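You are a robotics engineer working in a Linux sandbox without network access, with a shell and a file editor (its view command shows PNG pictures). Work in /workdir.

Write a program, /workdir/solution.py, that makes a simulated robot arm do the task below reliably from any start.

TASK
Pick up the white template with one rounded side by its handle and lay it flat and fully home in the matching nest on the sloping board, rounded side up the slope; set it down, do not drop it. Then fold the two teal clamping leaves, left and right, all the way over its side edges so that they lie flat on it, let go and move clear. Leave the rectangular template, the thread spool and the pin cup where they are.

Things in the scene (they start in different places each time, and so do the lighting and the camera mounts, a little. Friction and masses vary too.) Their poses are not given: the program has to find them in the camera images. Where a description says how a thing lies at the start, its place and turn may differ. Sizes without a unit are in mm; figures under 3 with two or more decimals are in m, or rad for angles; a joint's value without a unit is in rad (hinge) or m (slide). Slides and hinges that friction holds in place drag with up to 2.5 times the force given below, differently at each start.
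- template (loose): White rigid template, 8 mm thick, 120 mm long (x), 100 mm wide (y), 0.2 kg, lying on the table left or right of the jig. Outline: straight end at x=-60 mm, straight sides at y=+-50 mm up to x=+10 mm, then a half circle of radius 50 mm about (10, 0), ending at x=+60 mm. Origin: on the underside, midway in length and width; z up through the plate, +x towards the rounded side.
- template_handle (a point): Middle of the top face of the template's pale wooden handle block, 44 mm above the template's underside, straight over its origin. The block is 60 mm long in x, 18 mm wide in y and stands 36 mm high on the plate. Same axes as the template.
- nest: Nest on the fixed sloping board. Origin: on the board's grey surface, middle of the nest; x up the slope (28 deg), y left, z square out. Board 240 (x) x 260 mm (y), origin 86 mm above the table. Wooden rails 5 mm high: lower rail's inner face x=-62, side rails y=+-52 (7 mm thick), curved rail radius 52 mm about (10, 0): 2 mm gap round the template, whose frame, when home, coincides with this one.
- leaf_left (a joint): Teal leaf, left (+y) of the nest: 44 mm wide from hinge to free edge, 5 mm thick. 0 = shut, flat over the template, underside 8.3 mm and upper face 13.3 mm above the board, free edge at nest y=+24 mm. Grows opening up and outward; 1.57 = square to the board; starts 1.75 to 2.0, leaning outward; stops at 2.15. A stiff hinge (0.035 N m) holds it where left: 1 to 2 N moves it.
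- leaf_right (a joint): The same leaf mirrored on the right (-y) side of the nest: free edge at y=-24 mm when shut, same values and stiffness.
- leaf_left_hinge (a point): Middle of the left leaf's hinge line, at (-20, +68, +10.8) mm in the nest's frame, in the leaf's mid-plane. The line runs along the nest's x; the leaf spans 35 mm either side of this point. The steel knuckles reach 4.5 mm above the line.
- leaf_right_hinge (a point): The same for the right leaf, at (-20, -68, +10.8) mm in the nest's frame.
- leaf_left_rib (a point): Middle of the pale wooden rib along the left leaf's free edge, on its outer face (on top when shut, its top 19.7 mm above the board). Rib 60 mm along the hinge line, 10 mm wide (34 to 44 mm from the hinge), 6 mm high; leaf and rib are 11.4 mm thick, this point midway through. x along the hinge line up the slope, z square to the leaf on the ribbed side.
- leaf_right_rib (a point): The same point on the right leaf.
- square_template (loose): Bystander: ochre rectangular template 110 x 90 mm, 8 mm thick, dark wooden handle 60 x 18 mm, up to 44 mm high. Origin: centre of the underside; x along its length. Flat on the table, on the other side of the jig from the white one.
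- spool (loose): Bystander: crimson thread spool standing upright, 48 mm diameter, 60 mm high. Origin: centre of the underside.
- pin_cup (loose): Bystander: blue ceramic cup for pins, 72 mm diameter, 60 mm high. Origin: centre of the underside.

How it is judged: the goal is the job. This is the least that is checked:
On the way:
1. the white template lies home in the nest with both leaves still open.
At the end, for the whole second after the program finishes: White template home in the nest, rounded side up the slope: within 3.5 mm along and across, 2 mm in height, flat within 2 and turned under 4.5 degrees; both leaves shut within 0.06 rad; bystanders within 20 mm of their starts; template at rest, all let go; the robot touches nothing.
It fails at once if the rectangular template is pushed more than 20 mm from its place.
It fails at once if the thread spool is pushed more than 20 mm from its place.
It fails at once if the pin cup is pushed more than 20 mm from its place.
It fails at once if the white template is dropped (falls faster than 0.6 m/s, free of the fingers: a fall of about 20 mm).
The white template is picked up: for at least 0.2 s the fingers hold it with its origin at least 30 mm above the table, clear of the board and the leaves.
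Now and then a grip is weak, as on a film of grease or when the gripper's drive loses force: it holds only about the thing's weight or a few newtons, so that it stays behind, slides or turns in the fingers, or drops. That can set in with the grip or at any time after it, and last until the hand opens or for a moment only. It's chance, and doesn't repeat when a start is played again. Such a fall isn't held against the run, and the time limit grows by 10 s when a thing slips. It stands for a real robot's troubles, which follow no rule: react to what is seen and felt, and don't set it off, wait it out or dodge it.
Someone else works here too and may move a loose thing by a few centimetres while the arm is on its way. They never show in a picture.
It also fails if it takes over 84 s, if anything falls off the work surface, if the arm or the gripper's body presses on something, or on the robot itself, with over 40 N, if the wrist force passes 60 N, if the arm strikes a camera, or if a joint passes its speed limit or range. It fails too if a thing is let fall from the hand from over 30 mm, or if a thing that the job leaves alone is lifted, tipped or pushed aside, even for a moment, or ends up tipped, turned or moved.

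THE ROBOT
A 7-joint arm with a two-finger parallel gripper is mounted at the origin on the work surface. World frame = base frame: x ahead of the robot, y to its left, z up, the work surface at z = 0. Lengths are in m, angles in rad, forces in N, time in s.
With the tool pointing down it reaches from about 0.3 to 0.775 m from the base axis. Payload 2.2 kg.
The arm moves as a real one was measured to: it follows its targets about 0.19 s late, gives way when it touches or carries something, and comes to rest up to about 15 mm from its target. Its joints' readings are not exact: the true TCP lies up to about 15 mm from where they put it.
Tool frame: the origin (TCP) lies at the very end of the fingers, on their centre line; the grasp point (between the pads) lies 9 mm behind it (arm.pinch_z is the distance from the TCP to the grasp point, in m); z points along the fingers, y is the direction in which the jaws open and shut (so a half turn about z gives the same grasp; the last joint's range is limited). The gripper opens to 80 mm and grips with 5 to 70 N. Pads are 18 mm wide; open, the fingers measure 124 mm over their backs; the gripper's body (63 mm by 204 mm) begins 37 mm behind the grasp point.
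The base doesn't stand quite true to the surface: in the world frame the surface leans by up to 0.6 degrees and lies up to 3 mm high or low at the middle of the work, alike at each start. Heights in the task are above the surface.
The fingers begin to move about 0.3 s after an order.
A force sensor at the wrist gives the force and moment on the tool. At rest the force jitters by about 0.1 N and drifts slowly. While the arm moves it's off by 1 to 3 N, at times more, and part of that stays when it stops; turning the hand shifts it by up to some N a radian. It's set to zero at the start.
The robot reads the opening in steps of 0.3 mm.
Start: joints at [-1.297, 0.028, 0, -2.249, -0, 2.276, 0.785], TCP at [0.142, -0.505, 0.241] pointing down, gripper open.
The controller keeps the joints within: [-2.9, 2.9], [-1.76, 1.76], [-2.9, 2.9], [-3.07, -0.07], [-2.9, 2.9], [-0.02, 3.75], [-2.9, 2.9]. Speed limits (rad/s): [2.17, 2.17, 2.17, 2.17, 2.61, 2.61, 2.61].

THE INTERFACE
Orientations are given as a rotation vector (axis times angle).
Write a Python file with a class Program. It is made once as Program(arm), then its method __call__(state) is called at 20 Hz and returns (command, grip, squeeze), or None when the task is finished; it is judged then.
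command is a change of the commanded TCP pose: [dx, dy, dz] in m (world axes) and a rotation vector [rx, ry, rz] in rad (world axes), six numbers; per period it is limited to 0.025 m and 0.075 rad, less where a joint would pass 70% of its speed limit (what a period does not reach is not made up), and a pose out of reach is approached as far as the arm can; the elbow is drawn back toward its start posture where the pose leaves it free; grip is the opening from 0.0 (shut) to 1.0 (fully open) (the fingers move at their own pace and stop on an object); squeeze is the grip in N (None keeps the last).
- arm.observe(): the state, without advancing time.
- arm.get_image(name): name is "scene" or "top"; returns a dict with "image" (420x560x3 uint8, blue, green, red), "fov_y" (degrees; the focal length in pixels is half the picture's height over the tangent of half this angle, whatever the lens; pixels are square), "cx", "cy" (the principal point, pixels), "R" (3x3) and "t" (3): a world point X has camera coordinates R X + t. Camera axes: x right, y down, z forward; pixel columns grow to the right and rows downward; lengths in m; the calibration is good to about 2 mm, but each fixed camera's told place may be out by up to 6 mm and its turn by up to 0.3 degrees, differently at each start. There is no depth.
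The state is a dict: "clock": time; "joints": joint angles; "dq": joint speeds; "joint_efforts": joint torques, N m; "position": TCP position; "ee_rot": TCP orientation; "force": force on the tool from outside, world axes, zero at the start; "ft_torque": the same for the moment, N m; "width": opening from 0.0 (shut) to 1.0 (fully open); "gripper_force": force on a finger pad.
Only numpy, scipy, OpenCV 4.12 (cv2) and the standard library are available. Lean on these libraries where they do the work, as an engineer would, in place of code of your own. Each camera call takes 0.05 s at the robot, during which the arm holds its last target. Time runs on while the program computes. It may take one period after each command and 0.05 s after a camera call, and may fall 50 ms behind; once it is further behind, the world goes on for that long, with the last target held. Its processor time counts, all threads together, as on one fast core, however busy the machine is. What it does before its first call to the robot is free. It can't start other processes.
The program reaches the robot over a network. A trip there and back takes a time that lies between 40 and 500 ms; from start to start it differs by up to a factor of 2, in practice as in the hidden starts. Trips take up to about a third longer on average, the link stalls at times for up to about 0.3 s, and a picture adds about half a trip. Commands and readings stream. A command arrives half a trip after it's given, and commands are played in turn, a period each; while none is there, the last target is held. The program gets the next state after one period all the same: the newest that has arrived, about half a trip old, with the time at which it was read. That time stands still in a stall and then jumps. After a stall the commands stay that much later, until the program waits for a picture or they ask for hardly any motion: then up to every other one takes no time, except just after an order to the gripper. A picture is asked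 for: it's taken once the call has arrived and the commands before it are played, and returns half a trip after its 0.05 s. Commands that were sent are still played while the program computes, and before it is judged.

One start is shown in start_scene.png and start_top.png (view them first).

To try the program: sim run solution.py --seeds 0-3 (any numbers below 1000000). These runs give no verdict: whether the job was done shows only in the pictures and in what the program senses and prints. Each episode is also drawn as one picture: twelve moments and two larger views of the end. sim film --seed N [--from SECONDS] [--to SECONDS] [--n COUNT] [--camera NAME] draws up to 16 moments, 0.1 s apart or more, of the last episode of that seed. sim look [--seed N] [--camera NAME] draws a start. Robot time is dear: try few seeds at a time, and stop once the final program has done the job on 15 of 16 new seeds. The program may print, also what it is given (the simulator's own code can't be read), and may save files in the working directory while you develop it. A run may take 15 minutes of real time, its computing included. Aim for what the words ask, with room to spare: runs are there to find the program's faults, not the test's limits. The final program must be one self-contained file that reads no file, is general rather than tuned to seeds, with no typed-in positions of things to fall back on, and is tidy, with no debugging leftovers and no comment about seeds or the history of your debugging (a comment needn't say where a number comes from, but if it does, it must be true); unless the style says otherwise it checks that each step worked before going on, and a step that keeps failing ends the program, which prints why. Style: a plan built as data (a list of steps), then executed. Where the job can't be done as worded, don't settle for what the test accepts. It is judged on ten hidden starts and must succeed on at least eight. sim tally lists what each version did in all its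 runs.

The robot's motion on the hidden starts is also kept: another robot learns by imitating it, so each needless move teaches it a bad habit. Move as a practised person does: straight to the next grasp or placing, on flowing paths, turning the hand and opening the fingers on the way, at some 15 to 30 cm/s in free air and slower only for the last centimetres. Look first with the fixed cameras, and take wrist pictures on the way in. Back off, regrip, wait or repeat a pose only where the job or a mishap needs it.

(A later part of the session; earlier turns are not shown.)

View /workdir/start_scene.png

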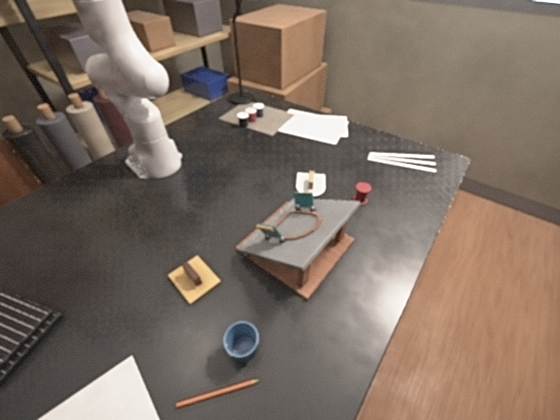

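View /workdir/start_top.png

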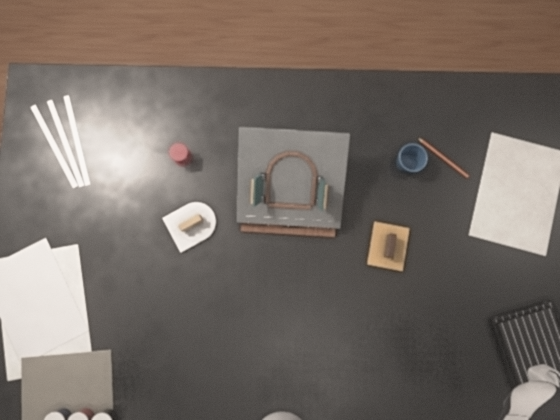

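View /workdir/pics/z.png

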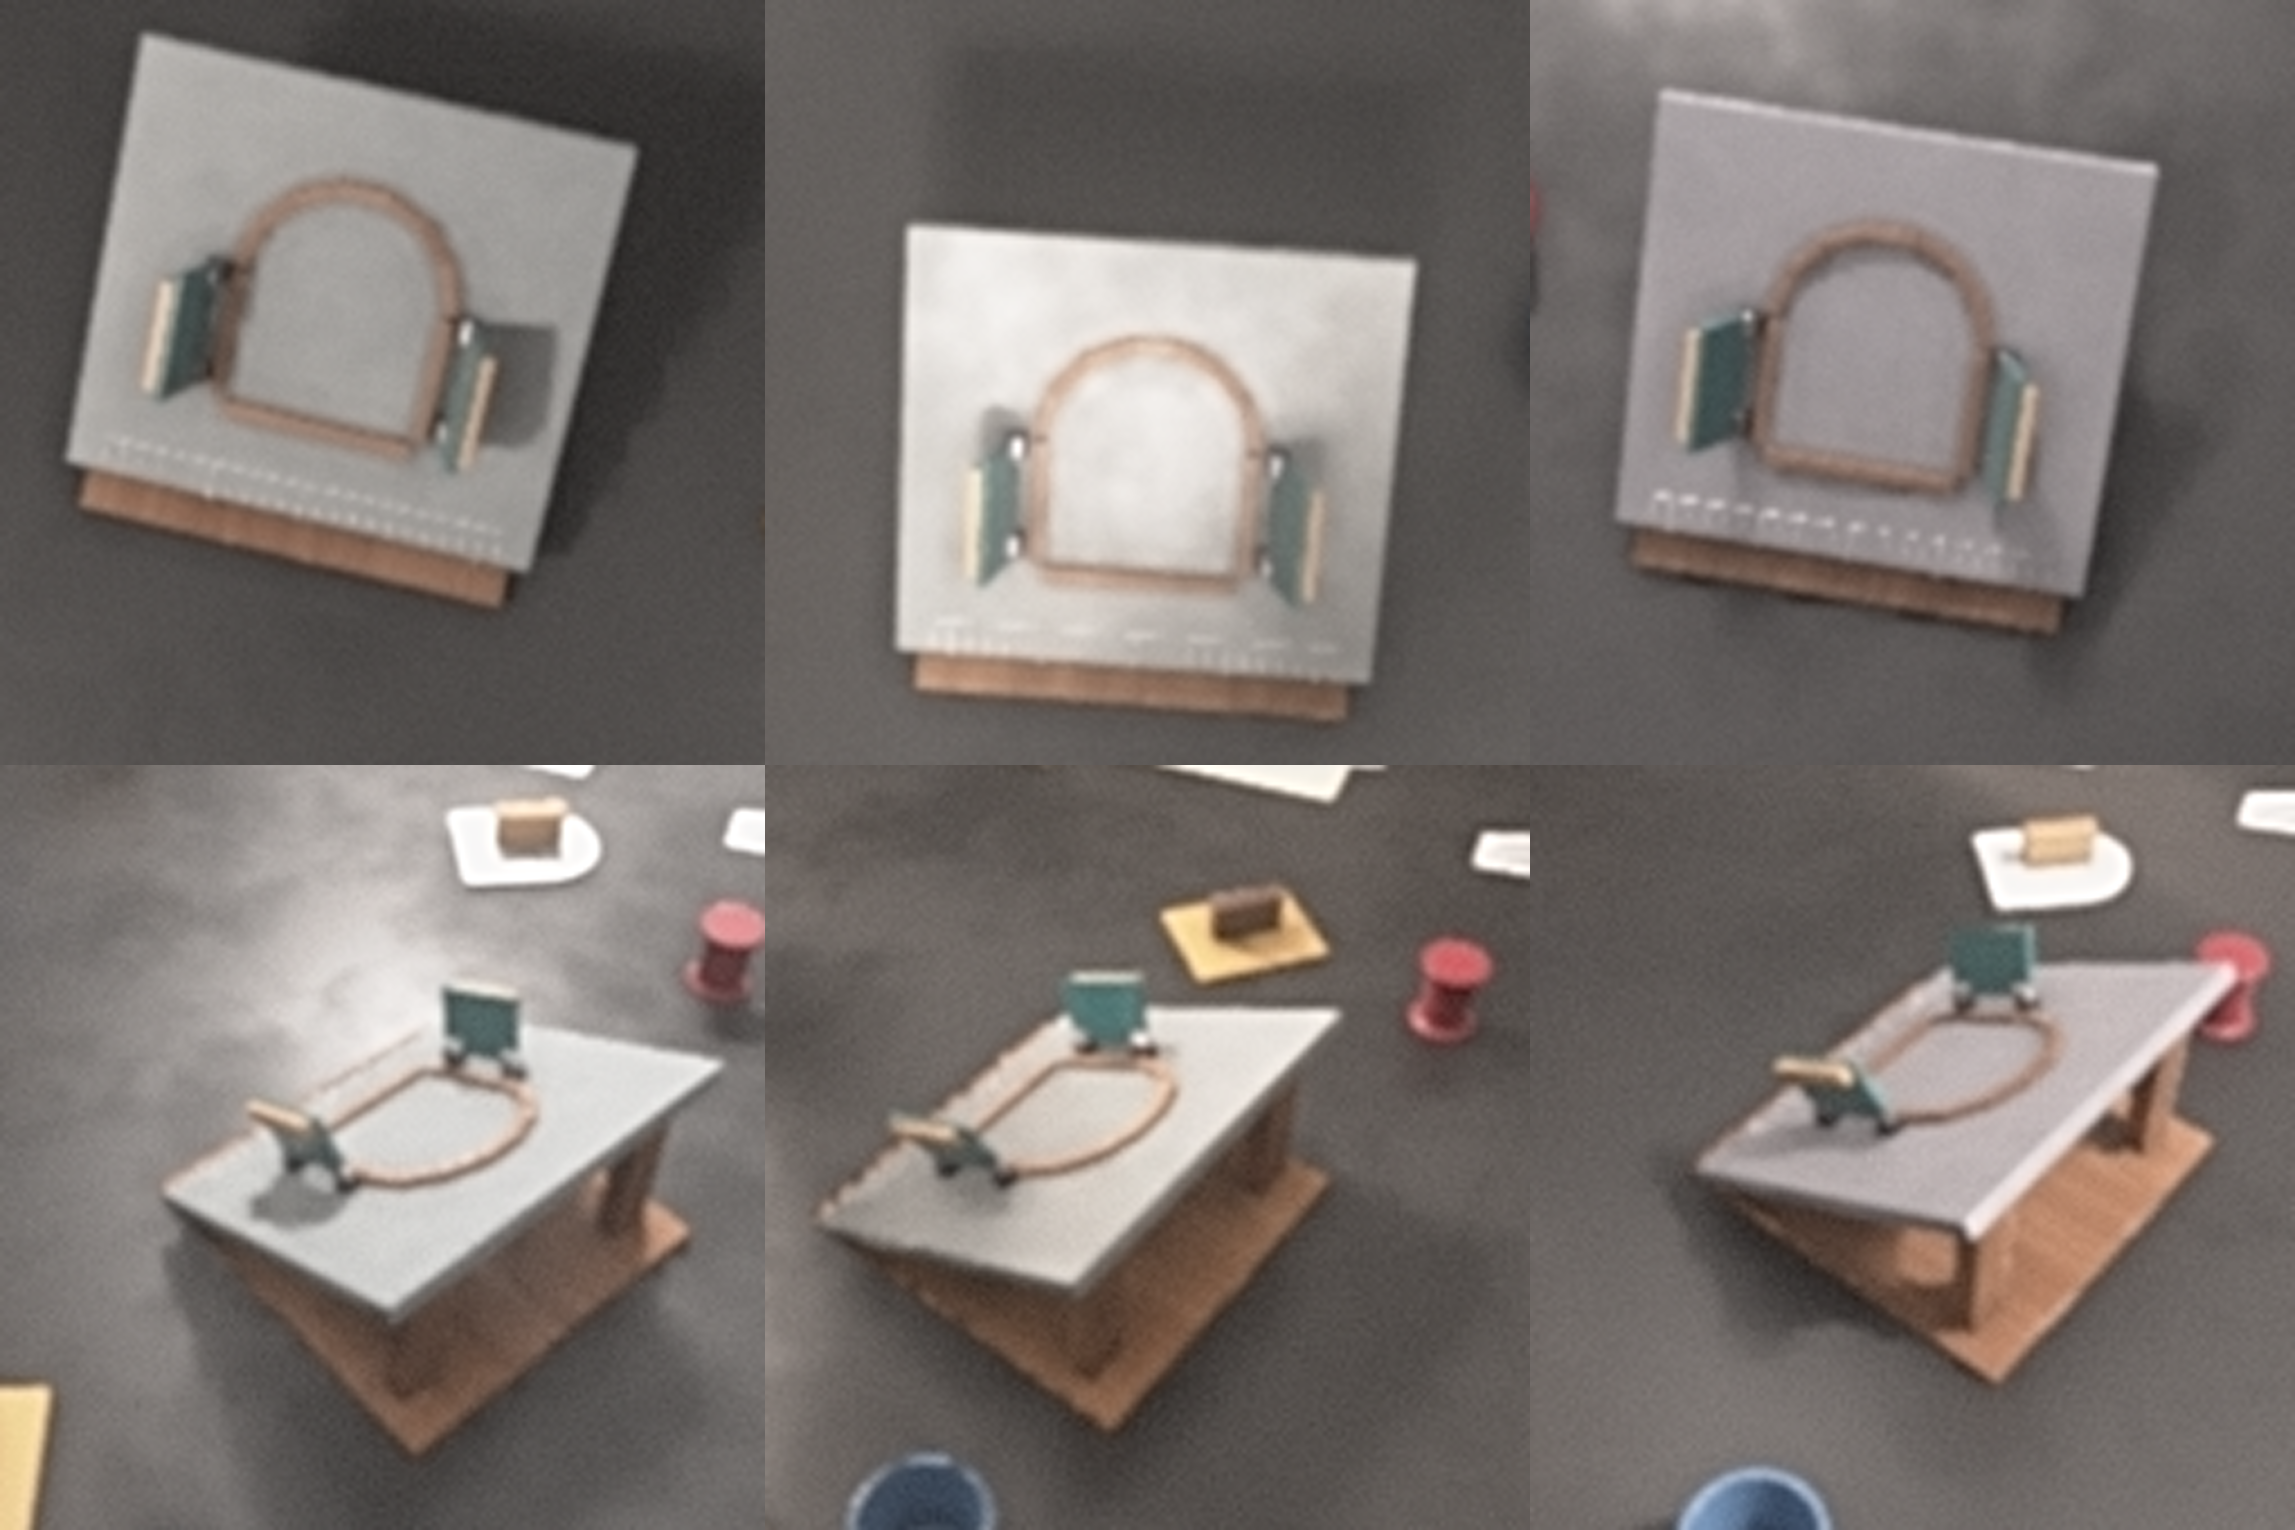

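```bash
cd /workdir; cat > dev/px.py <<'E'
import pickle,cv2,numpy as np
rows=[]
for ch in range(3):
    row=[]
    for i in (0,2,6,7):
        d=pickle.load(open(f'data/s{i}.pkl','rb'))
        im=d['top']['image'][100:300,80:460].astype(np.float32)
        b,g,r=cv2.split(im); s=im.mean(2)
        f=[(r-b)/(s+20)*400+60,(g-r)/(s+20)*600+100,np.log(s+5)*140-520][ch]
        row.append(cv2.resize(np.clip(f,0,255).astype(np.uint8),None,fx=1.5,fy=1.5))
    rows.append(np.vstack(row))
cv2.imwrite('pics/z.png',np.hstack(rows))
# straightness of the far table edge
for i in (0,3,5,9):
    im=pickle.load(open(f'data/s{i}.pkl','rb'))['top']['image'].astype(np.float32)
    f=cv2.GaussianBlur(im[...,2],(0,0),1); g=-np.gradient(f,axis=0)[45:90]
    xs=np.arange(30,530); k=g[:,xs].argmax(0).clip(1,43)
    a,b,c=g[k-1,xs],g[k,xs],g[k+1,xs]; y=k+.5*(a-c)/(a-2*b+c)
    print(np.polyfit((xs-280)/250,y,2))
E
python3 dev/px.py
```

View /workdir/pics/z.png

```text
[ 1.29285153 -0.93015196 22.07552961]
[-0.99226555  6.60987656 16.17097844]
[ 3.7063889  -1.04775711 20.32656187]
[ 1.4327515  -5.55718673 27.73870462]
```

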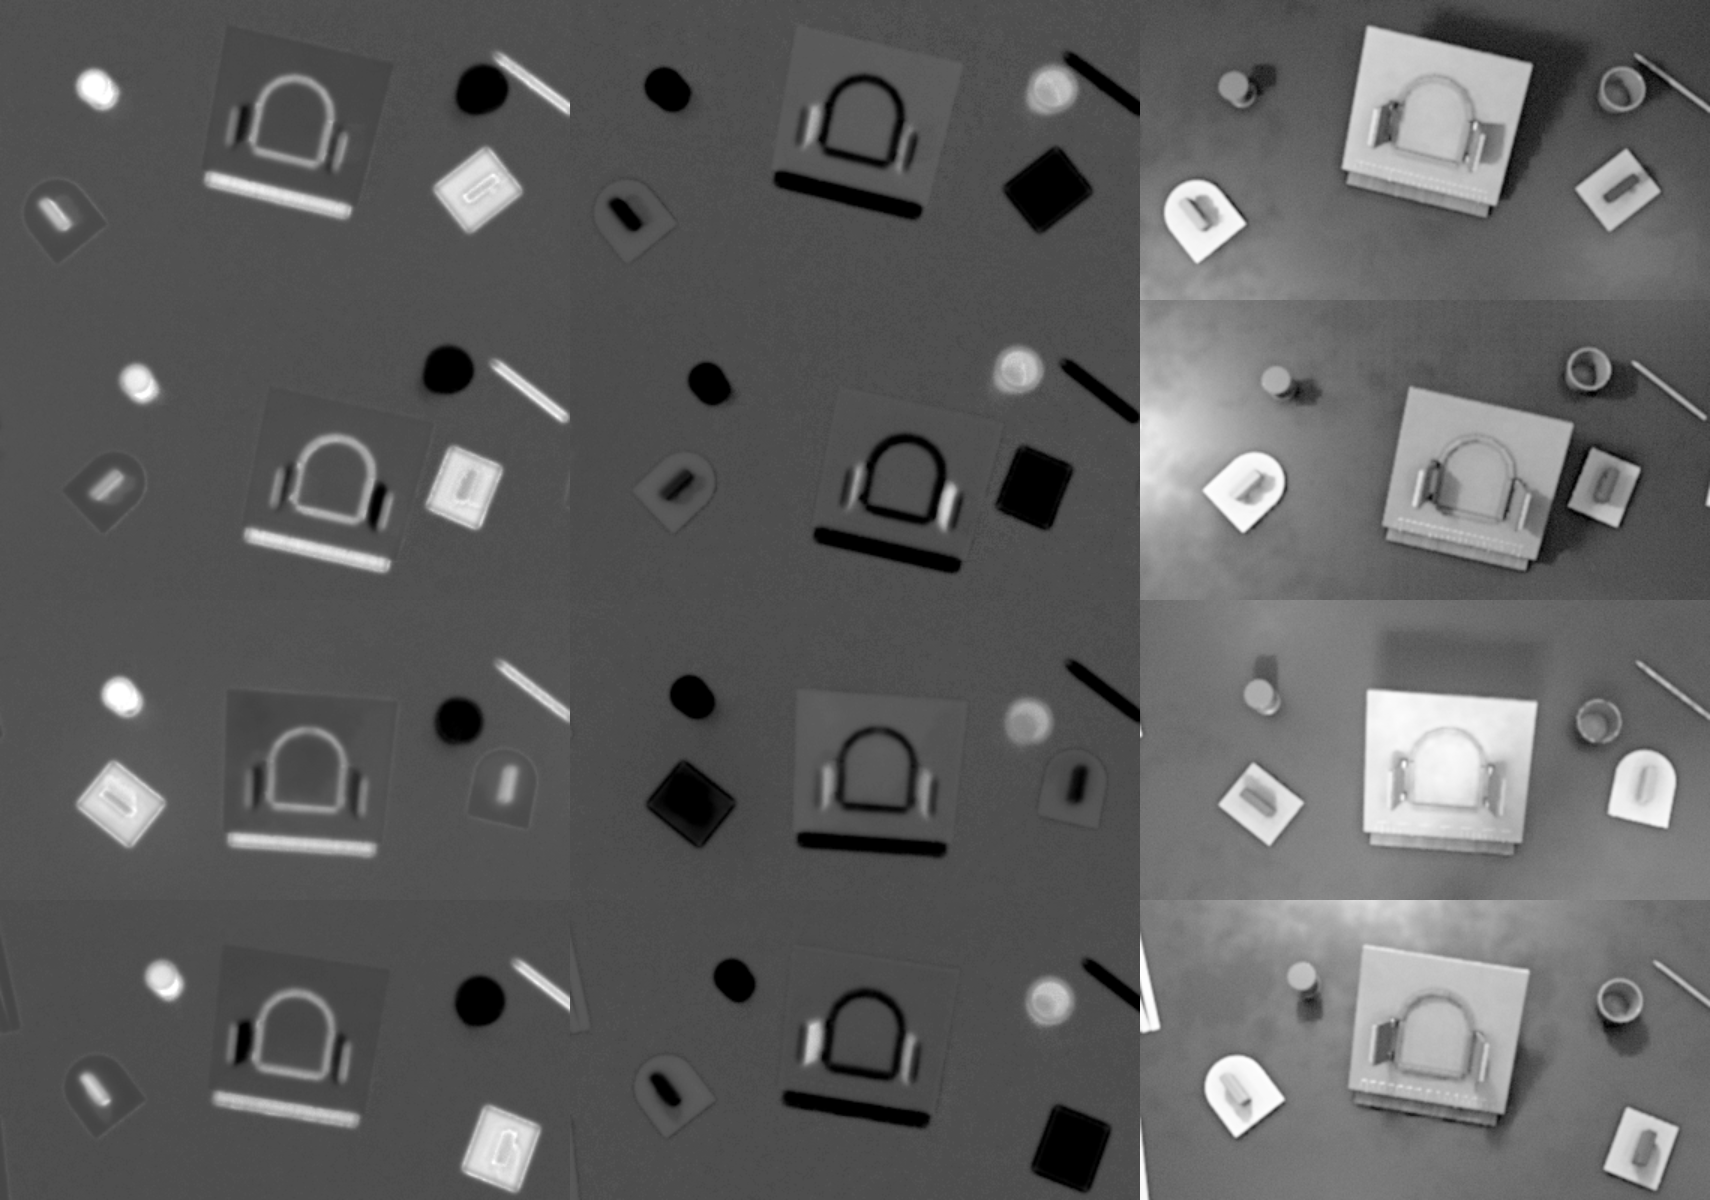

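```bash
cd /workdir; cat > dev/dist.py <<'E'
import pickle,cv2,numpy as np
from scipy.ndimage import map_coordinates as mc
from scipy.optimize import least_squares
def proj(c,X,k):
    p=X@c['R'].T+c['t']; n=p[:,:2]/p[:,2:]; f=210/np.tan(np.radians(c['fov_y'])/2)
    return n*(1+k*(n**2).sum(1,keepdims=True))*f+[c['cx'],c['cy']]
def back(c,uv,k,z=0):
    f=210/np.tan(np.radians(c['fov_y'])/2); d=(uv-[c['cx'],c['cy']])/f; n=d.copy()
    for _ in range(10): n=d/(1+k*(n**2).sum(1,keepdims=True))
    r=np.c_[n,np.ones(len(n))]@c['R']; o=-c['R'].T@c['t']
    return o+r*((z-o[2])/r[:,2:])
for name in('top','scene'):
  for i in range(12):
    c=pickle.load(open(f'data/s{i}.pkl','rb'))[name]
    im=c['image'].astype(np.float32); f=cv2.GaussianBlur(im[...,2],(0,0),.7)
    ys=np.linspace(-.6,.6,200) if name=='top' else np.linspace(-.33,.7,200)
    xs=np.linspace(.88,.98,101)
    X=np.stack(np.broadcast_arrays(xs[None],ys[:,None],0.),-1).reshape(-1,3)
    uv=proj(c,X,0); v=mc(f,uv.T[::-1],order=1).reshape(200,101); g=np.gradient(v,axis=1)
    k=g.argmax(1); P=uv.reshape(200,101,2)[np.arange(200),k]
    def res(p):
        W=back(c,P,p[0]); return (W[:,0]-p[1]-p[2]*W[:,1])*1e3
    s=least_squares(res,[0,np.median(xs[k]),0],loss='cauchy')
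    print(name,i,s.x.round(4),np.median(abs(s.fun)).round(2))
E
python3 dev/dist.py
```

```text
top 0 [0.0114 0.9499 0.0046] 0.48
top 1 [-0.0234  0.9418  0.0034] 0.72
top 2 [0.0042 0.9538 0.002 ] 0.71
top 3 [0.0445 0.9467 0.0076] 0.87
top 4 [-0.0154  0.9403  0.0071] 0.9
top 5 [-0.0244  0.9447  0.007 ] 0.84
top 6 [ 0.0079  0.9604 -0.0051] 1.04
top 7 [-0.1089  0.9537  0.001 ] 2.79
top 8 [-0.0232  0.9579  0.0082] 2.82
top 9 [-0.0168  0.9535  0.0043] 0.84
top 10 [-0.0277  0.9476  0.0079] 1.05
top 11 [-4.68e-02  9.42e-01 -9.00e-04] 0.98
scene 0 [ 0.0413  0.9443 -0.0058] 0.7
scene 1 [ 0.0173  0.9476 -0.003 ] 0.46
scene 2 [-0.0252  0.9522  0.0046] 0.83
scene 3 [-0.033   0.9526 -0.0035] 0.92
scene 4 [-0.0013  0.9464 -0.0046] 0.57
scene 5 [ 0.1953  0.9368 -0.0371] 1.1
scene 6 [ 0.0498  0.9458 -0.0134] 0.65
scene 7 [-0.0301  0.9484  0.0074] 0.66
scene 8 [-4.000e-03  9.558e-01  6.000e-04] 0.33
scene 9 [ 0.0446  0.9426 -0.0073] 0.96
scene 10 [ 7.600e-03  9.521e-01 -9.000e-04] 0.71
scene 11 [ 0.004   0.9436 -0.0051] 0.48
```

```bash
cd /workdir; cat > dev/vis.py <<'E'
import cv2
import numpy as np
from scipy.spatial.transform import Rotation

cv2.setNumThreads(1)
MM = 1e-3
DEG = np.pi / 180
SLOPE = 28 * DEG
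NEST_HEIGHT = 86 * MM

def rot(v):
    return cv2.Rodrigues(np.asarray(v, float))[0]

def rotvec(R):
    return Rotation.from_matrix(R).as_rotvec()

def pose(p=(0, 0, 0), R=None):
    T = np.eye(4)
    T[:3, 3] = p
    if R is not None:
        T[:3, :3] = R
    return T

def apply(T, X):
    return np.asarray(X) @ T[:3, :3].T + T[:3, 3]

inv = np.linalg.inv

def nudged(T, d):
    """T moved by the twist d = (shift, turn), given in T's own axes."""
    return T @ pose(d[:3], rot(d[3:]))

def twist(A, B):
    D = inv(A) @ B
    return np.r_[D[:3, 3], rotvec(D[:3, :3])]

class View:
    def __init__(self, shot, correction=None):
        self.image = shot["image"]
        self.f = self.image.shape[0] / 2 / np.tan(shot["fov_y"] * DEG / 2)
        self.c = np.array([shot["cx"], shot["cy"]])
        self.told = inv(pose(shot["t"], shot["R"]))
        self.pose = self.told if correction is None else nudged(self.told, correction)
        b, g, r = cv2.split(cv2.GaussianBlur(self.image.astype(np.float32), (5, 5), 0.6))
        grey = (b + g + r) / 3
        self.maps = {"grey": grey, "warm": 255 * (r - b) / (grey + 60), "teal": 255 * (g - r) / (grey + 60)}

    @property
    def eye(self):
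        return self.pose[:3, 3]

    def project(self, X):
        p = (X - self.eye) @ self.pose[:3, :3]
        return self.c + self.f * p[..., :2] / p[..., 2:]

    def on_level(self, uv, z):
        ray = self.pose[:3, :3] @ np.r_[(np.asarray(uv) - self.c) / self.f, 1]
        return self.eye + ray * (z - self.eye[2]) / ray[2]

    def sample(self, name, uv):
        uv = uv.astype(np.float32)
        return cv2.remap(self.maps[name], uv, None, cv2.INTER_LINEAR, borderMode=cv2.BORDER_REPLICATE)

def line(a, b, step=5):
    a, b = np.array(a, float), np.array(b, float)
    n = max(2, int(np.linalg.norm(b - a) / step))
    s = (np.arange(n)[:, None] + .5) / n
    return (a + s * (b - a)) * MM, np.tile((b - a) / np.linalg.norm(b - a), (n, 1))

def d_shape(grow, z, step=4):
    r, back = 50 + grow, -60 - grow
    a = np.linspace(-np.pi / 2, np.pi / 2, int(np.pi * r / step))
    arc = np.c_[10 + r * np.cos(a), r * np.sin(a), z + 0 * a] * MM, np.c_[-np.sin(a), np.cos(a), 0 * a]
    return join([line((back + 4, -r, z), (8, -r, z), step), arc, line((8, r, z), (back + 4, r, z), step),
                 line((back, r - 4, z), (back, 4 - r, z), step)])

def join(parts):
    return tuple(np.vstack(x) for x in zip(*parts))

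def box(lo, hi, T=np.eye(4)):
    lo, hi = np.array(lo) * MM, np.array(hi) * MM
    return T @ pose((lo + hi) / 2), (hi - lo) / 2

def hidden(X, eye, boxes):
    out = np.zeros(len(X), bool)
    for T, half in boxes:
        o = (X - T[:3, 3]) @ T[:3, :3]
        d = (eye - X) @ T[:3, :3] + 1e-12
        a, b = (-half - o) / d, (half - o) / d
        enter, leave = np.minimum(a, b).max(1), np.maximum(a, b).min(1)
        out |= (leave > np.maximum(enter, 0))
    return out

def match(view, X, tangent, channel, kind, reach, least):
    """Offsets in pixels from the projected points to the nearest edge or ridge."""
    uv = view.project(X)
    along = view.project(X + MM * tangent) - uv
    along /= np.linalg.norm(along, axis=1, keepdims=True) + 1e-12
    normal = np.c_[-along[:, 1], along[:, 0]]
    s = np.arange(-reach - 3.5, reach + 3.6, .5)
    grid = uv[:, None] + s[:, None] * normal[:, None]
    prof = sum(view.sample(channel, grid + k * along[:, None]) for k in (-.7, .7)) / 2
    if kind == "ridge":
        resp = prof[:, 6:-6] - (prof[:, :-12] + prof[:, 12:]) / 2
    else:
        resp = prof[:, 5:-7] - prof[:, 7:-5]
        if kind == "either":
            resp = abs(resp)
    s = s[6:-6]
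    peak = (resp[:, 1:-1] >= resp[:, :-2]) & (resp[:, 1:-1] > resp[:, 2:])
    score = np.where(peak, resp[:, 1:-1], 0) * np.exp(-.5 * (s[1:-1] / reach) ** 2)
    k = score.argmax(1) + 1
    i = np.arange(len(X))
    a, b, c = resp[i, k - 1], resp[i, k], resp[i, k + 1]
    off = s[k] + .25 * (a - c) / np.minimum(a - 2 * b + c, -1e-6)
    ok = score[i, k - 1] > least
    return uv, normal, np.where(ok, off, 0), np.where(ok, np.minimum(b / (3 * least), 1), 0)

def rows(view, X, normal, T):
    """d(pixel offset)/d(twist of T)"""
    p = (X - view.eye) @ view.pose[:3, :3]
    g = np.c_[normal, -(normal * p[:, :2]).sum(1) / p[:, 2]] * view.f / p[:, 2:]
    g = g @ view.pose[:3, :3].T @ T[:3, :3]
    return np.c_[g, np.cross((X - T[:3, 3]) @ T[:3, :3], g)]

CAMERA_SD = np.r_[[3.5 * MM] * 3, [.18 * DEG] * 3]
DEBUG = []

def fit(views, model, T, sd, reaches, free_cameras=False, mean=None):
    mean = T if mean is None else mean
    n = 6 + 6 * len(views) * free_cameras
    prior = np.r_[sd, np.tile(CAMERA_SD, len(views))][:n] ** -2.
    for reach in reaches:
        J, r, w, who = [], [], [], []
        DEBUG.clear()
        for k, view in enumerate(views):
            for P, tangent, channel, kind, least, noise in model(view, T):
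                if not len(P):
                    continue
                X = apply(T, P)
                uv, normal, off, weight = match(view, X, tangent @ T[:3, :3].T, channel, kind, reach, least)
                j = np.zeros((len(X), n))
                j[:, :6] = rows(view, X, normal, T)
                if free_cameras:
                    j[:, 6 + 6 * k:12 + 6 * k] = -rows(view, X, normal, view.pose)
                J.append(j), r.append(off), w.append(weight / noise ** 2), who.append(np.full(len(X), k))
                DEBUG.append((k, uv, normal, off, weight, P, channel))
        J, r, w, who = np.vstack(J), np.concatenate(r), np.concatenate(w), np.concatenate(who)
        pull = np.concatenate([twist(T, mean)] + [twist(v.pose, v.told) for v in views])[:n]
        d = np.zeros(n)
        for scale in np.geomspace(reach, max(.5, reach / 5), 5):
            u = w / (1 + ((r - J @ d) / scale) ** 2) ** 2
            H = J.T @ (J * u[:, None]) + np.diag(prior)
            d = np.linalg.solve(H, J.T @ (u * r) + prior * pull)
        T = nudged(T, d[:6])
        if free_cameras:
            for k, view in enumerate(views):
                view.pose = nudged(view.pose, d[6 + 6 * k:12 + 6 * k])
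    good = (w > 0) & (abs(r - J @ d) < .8)
    return T, [good[who == k].mean() if (who == k).any() else 0 for k in range(len(views))], np.sqrt(np.diag(inv(H))[:6])

RAIL = d_shape(5.5, 4)
BOARD = join([line((-120, -130, 0), (120, -130, 0), 8), line((120, -130, 0), (120, 130, 0), 8),
              line((120, 130, 0), (-120, 130, 0), 8), line((-120, 130, 0), (-120, -130, 0), 8)])

def leaf_frame(nest, side, angle):
    return nest @ pose((-20 * MM, side * 68 * MM, 10.8 * MM), rot((-side * angle, 0, 0)))

def leaf_box(nest, side, angle, pad=0):
    y = sorted((side * (4 + pad), -side * (44 + pad)))
    return box((-35 - pad, y[0], -2.5 - pad), (35 + pad, y[1], 9 + pad), leaf_frame(nest, side, angle))

def outward(tangent):
    return np.cross(tangent, (0, 0, 1))

def jig_model(view, T):
    eye = apply(inv(T), view.eye)
    leaves = [leaf_box(np.eye(4), s, 1.87, 6) for s in (1, -1)]
    P, t = RAIL
    keep = ~hidden(P, eye, leaves)
    yield P[keep], t[keep], "warm", "ridge", 4, .7
    P, t = BOARD
    sight = (eye - P) / np.linalg.norm(eye - P, axis=1, keepdims=True)
    keep = ~hidden(P, eye, leaves) & ((sight * outward(t)).sum(1) < .12)
    yield P[keep], t[keep], "grey", "step", 6, .7

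def blobs(mask, lo, hi):
    n, _, stats, centres = cv2.connectedComponentsWithStats(mask.astype(np.uint8))
    return [centres[k] for k in range(1, n) if lo <= stats[k, cv2.CC_STAT_AREA] <= hi]

def nest_pose(x, y, yaw):
    return pose((x, y, NEST_HEIGHT), rot((0, 0, yaw)) @ rot((0, -SLOPE, 0)))

def find_jig(views):
    top = views[0]
    warm = top.maps["warm"]
    top.maps["rail"] = np.clip(cv2.morphologyEx(warm, cv2.MORPH_TOPHAT, np.ones((7, 7))), 0, 30)
    b, g, r = cv2.split(top.image.astype(np.int16))
    spots = [top.on_level(c, NEST_HEIGHT + 20 * MM) for c in blobs((top.maps["teal"] > 10) & (g > b - 12), 15, 500)]
    best = (-np.inf, None)
    shifts = np.mgrid[-24:25:3, -15:16:3, 0:1].reshape(3, -1).T * MM
    for a in spots:
        for b in spots:
            if not .12 < a[1] - b[1] < .19 or abs(a[0] - b[0]) > .12:
                continue
            for turn in np.arange(-6, 7, 3) * DEG:
                yaw = np.arctan2(b[0] - a[0], a[1] - b[1]) + turn
                mid = (a + b) / 2 + 32 * MM * np.array([np.cos(yaw), np.sin(yaw), 0])
                T = nest_pose(mid[0], mid[1], yaw)
                score = top.sample("rail", top.project(apply(T, RAIL[0][::2]) + shifts[:, None])).mean(1)
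                if score.max() > best[0]:
                    best = score.max(), pose(shifts[score.argmax()]) @ T
    T = best[1]
    sd = np.r_[.05, .05, .05, .4 * DEG, .4 * DEG, .2]
    T = fit(views[:1], jig_model, T, [.05,.05,1e-3,.005,.005,.2], (4, 3))[0]
    T = nest_pose(T[0, 3], T[1, 3], np.arctan2(-T[0, 1], T[1, 1]))
    return fit(views, jig_model, T, np.r_[.01, .01, .004, .4 * DEG, .4 * DEG, .1], (6, 4, 2, 2), True), best[0]
E
cat > dev/t_jig.py <<'E'
import sys,pickle,time; sys.path.insert(0,'dev')
from vis import *
import vis
def draw(views,size=170,zoom=3.2):
    out=[]
    for k,v in enumerate(views):
        D=[d for d in vis.DEBUG if d[0]==k]
        c=np.vstack([d[1] for d in D]).mean(0) if D else np.array([280,210]); o=c-size/2
        im=cv2.warpAffine(v.image,np.array([[zoom,0,-o[0]*zoom],[0,zoom,-o[1]*zoom]]),(int(size*zoom),)*2,flags=cv2.INTER_CUBIC)
        for _,uv,n,off,w,*_ in D:
            for a,b,ww in zip(uv,uv+n*off[:,None],w):
                cv2.circle(im,tuple(((a-o)*zoom*16).astype(int)),16,(0,255,0) if ww>0 else (0,0,255),-1,cv2.LINE_AA,4)
                cv2.line(im,tuple(((a-o)*zoom*16).astype(int)),tuple(((b-o)*zoom*16).astype(int)),(255,0,0),1,cv2.LINE_AA,4)
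        out.append(im)
    return np.vstack(out)
if __name__=='__main__':
  np.set_printoptions(precision=2,suppress=True,linewidth=200)
  ims=[]
  for i in range(12):
    d=pickle.load(open(f'data/s{i}.pkl','rb')); t=time.process_time()
    V=[View(d[k]) for k in('top','scene')]
    (T,q,sd),s=find_jig(V)
    print(i,'%.3f'%(time.process_time()-t),T[:3,3]*1e3,Rotation.from_matrix(T[:3,:3]).as_euler('ZYX',True),np.array(q),'%.1f'%s,[twist(v.told,v.pose)*np.r_[[1e3]*3,[57.3]*3] for v in V])
    print('    ',[(k,ch,round(float(np.median(o[w>0])),2),round(float(np.std(o[w>0])),2)) for k,uv,n,o,w,P,ch in vis.DEBUG])
    ims.append(draw(V))
  cv2.imwrite('pics/z.png',np.hstack([ims[i] for i in (0,1,6,7)]))
E
python3 dev/t_jig.py
```

View /workdir/pics/z.png

```text
Traceback (most recent call last):
ValueError: not enough values to unpack (expected 2, got 0)

During handling of the above exception, another exception occurred:

Traceback (most recent call last):
  File "/workdir/dev/t_jig.py", line 22, in <module>
    (T,q,sd),s=find_jig(V)
               ~~~~~~~~^^^
  File "/workdir/dev/vis.py", line 215, in find_jig
    T = fit(views[:1], jig_model, T, [.05,.05,1e-3,.005,.005,.2], (4, 3))[0]
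        ~~~^^^^^^^^^^^^^^^^^^^^^^^^^^^^^^^^^^^^^^^^^^^^^^^^^^^^^^^^^^^^^^
  File "/workdir/dev/vis.py", line 137, in fit
    for P, tangent, channel, kind, least, noise in model(view, T):
                                                   ~~~~~^^^^^^^^^
  File "/workdir/dev/vis.py", line 177, in jig_model
    eye = apply(inv(T), view.eye)
                ~~~^^^
numpy.linalg.LinAlgError: 0-dimensional array given. Array must be at least two-dimensional
```

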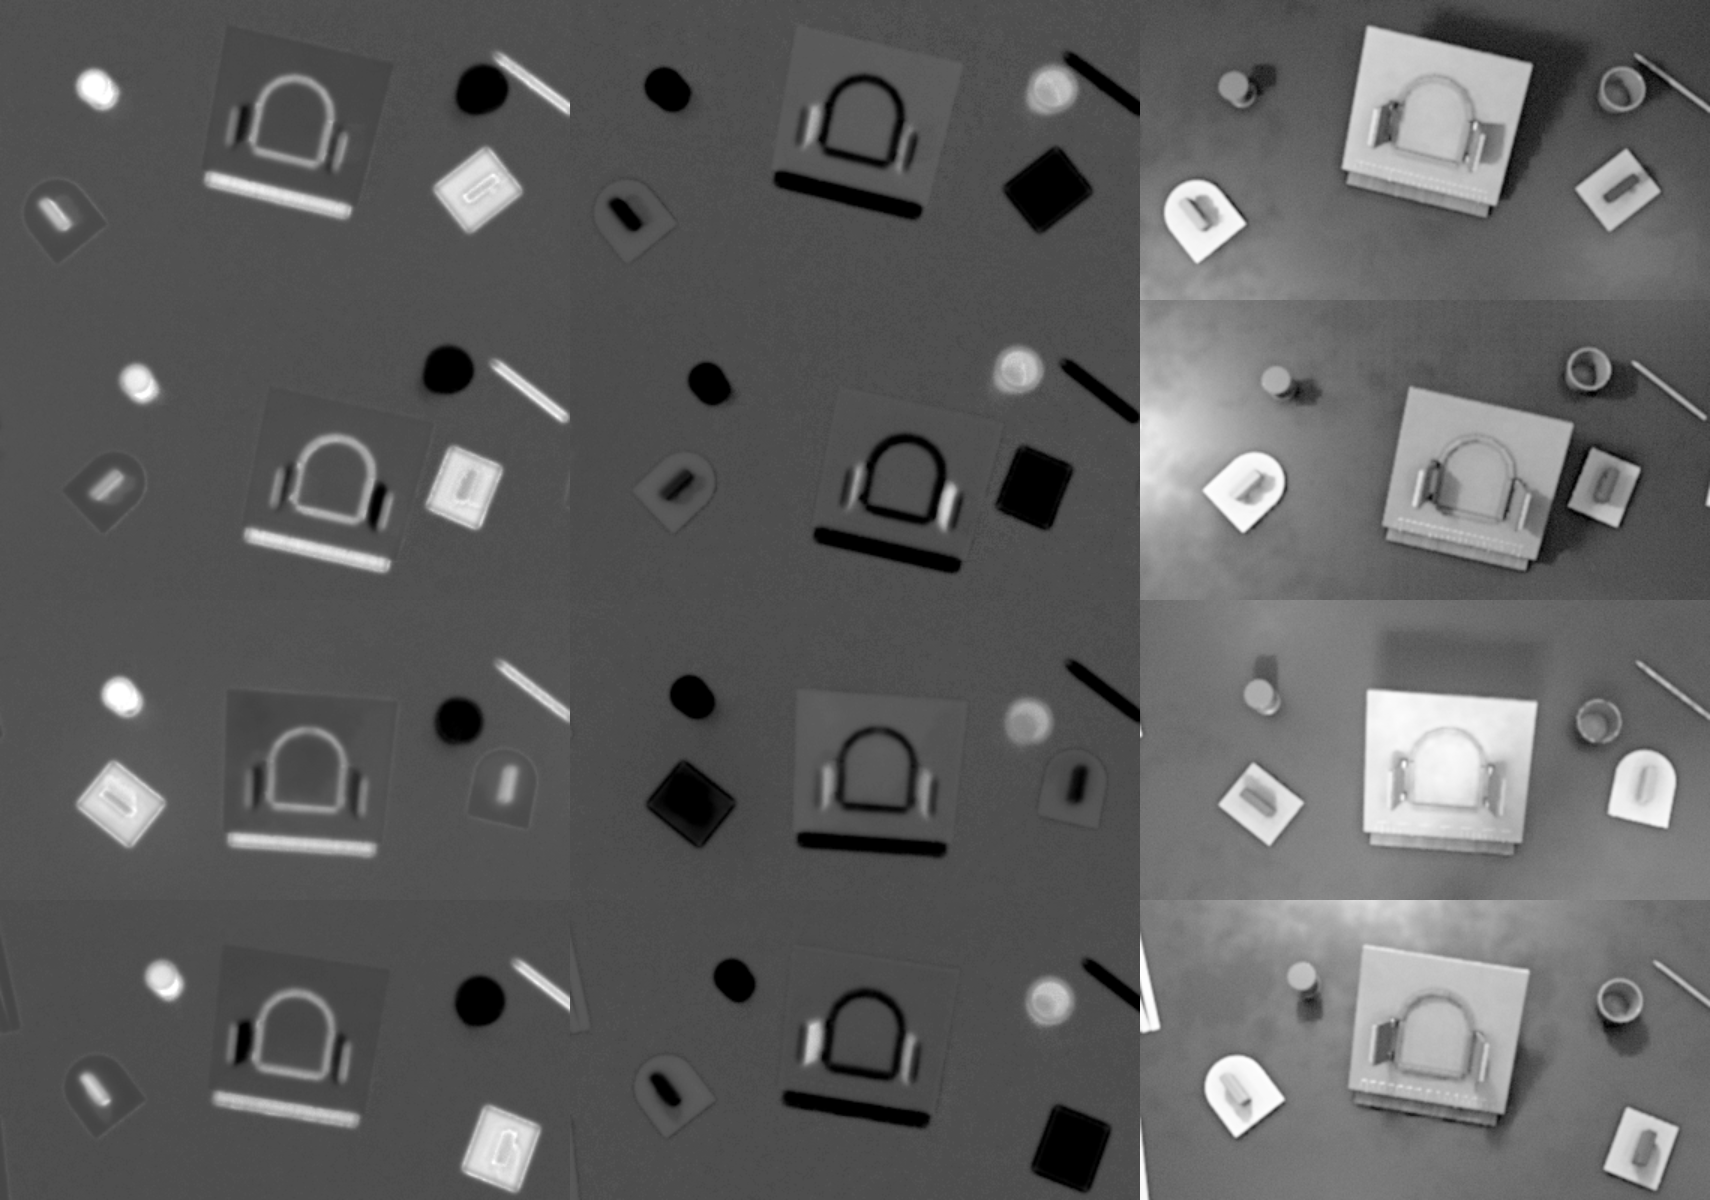

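```bash
cd /workdir; python3 - <<'E'
import sys,pickle; sys.path.insert(0,'dev')
from vis import *
for i in range(12):
    d=pickle.load(open(f'data/s{i}.pkl','rb')); v=View(d['top'])
    m=v.maps['teal']
    n,l,st,c=cv2.connectedComponentsWithStats((m>4).astype(np.uint8))
    print(i,np.median(m).round(1),[(c[k].round().astype(int).tolist(),int(st[k,4]),int(m[l==k].max()),v.image[l==k].mean(0).astype(int).tolist()) for k in range(1,n) if st[k,4]>10][:5])
E
```

```text
0 -6.3 [([400, 160], 911, 29, [93, 80, 70]), ([241, 182], 197, 22, [80, 82, 75]), ([301, 199], 81, 10, [113, 118, 113])]
1 -6.2 [([394, 168], 855, 32, [105, 93, 81]), ([276, 215], 243, 35, [123, 127, 112]), ([215, 231], 156, 17, [90, 94, 87])]
2 -6.9 [([378, 147], 861, 30, [91, 79, 69]), ([270, 222], 112, 17, [76, 80, 74]), ([331, 236], 252, 37, [109, 112, 96])]
3 -5.8 [([394, 174], 827, 26, [90, 78, 69]), ([317, 230], 188, 22, [105, 108, 99]), ([255, 231], 174, 20, [80, 83, 76])]
4 -7.0 [([387, 155], 778, 28, [91, 80, 72]), ([265, 196], 242, 34, [84, 87, 76]), ([327, 210], 208, 26, [78, 81, 72])]
5 -5.0 [([396, 171], 921, 32, [94, 80, 68]), ([262, 172], 141, 21, [85, 88, 81]), ([323, 178], 287, 43, [118, 120, 102])]
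6 -6.9 [([385, 181], 759, 22, [100, 89, 81]), ([251, 223], 173, 18, [133, 139, 129]), ([316, 227], 160, 14, [108, 112, 105])]
7 -7.0 [([399, 167], 842, 30, [105, 88, 78]), ([242, 194], 287, 31, [84, 84, 73]), ([305, 204], 142, 17, [113, 115, 107])]
8 -6.0 [([390, 182], 850, 30, [103, 90, 79]), ([298, 198], 234, 24, [95, 98, 89]), ([233, 206], 279, 39, [133, 137, 119])]
9 -8.0 [([375, 167], 824, 26, [90, 77, 68]), ([324, 212], 232, 34, [112, 117, 102]), ([262, 221], 175, 23, [77, 81, 73])]
10 -7.1 [([374, 152], 778, 24, [91, 77, 69]), ([242, 186], 215, 21, [97, 99, 90]), ([303, 198], 106, 13, [114, 118, 112])]
11 -6.8 [([408, 164], 850, 30, [103, 90, 78]), ([271, 190], 238, 35, [107, 112, 99]), ([333, 204], 238, 30, [84, 88, 77])]
```

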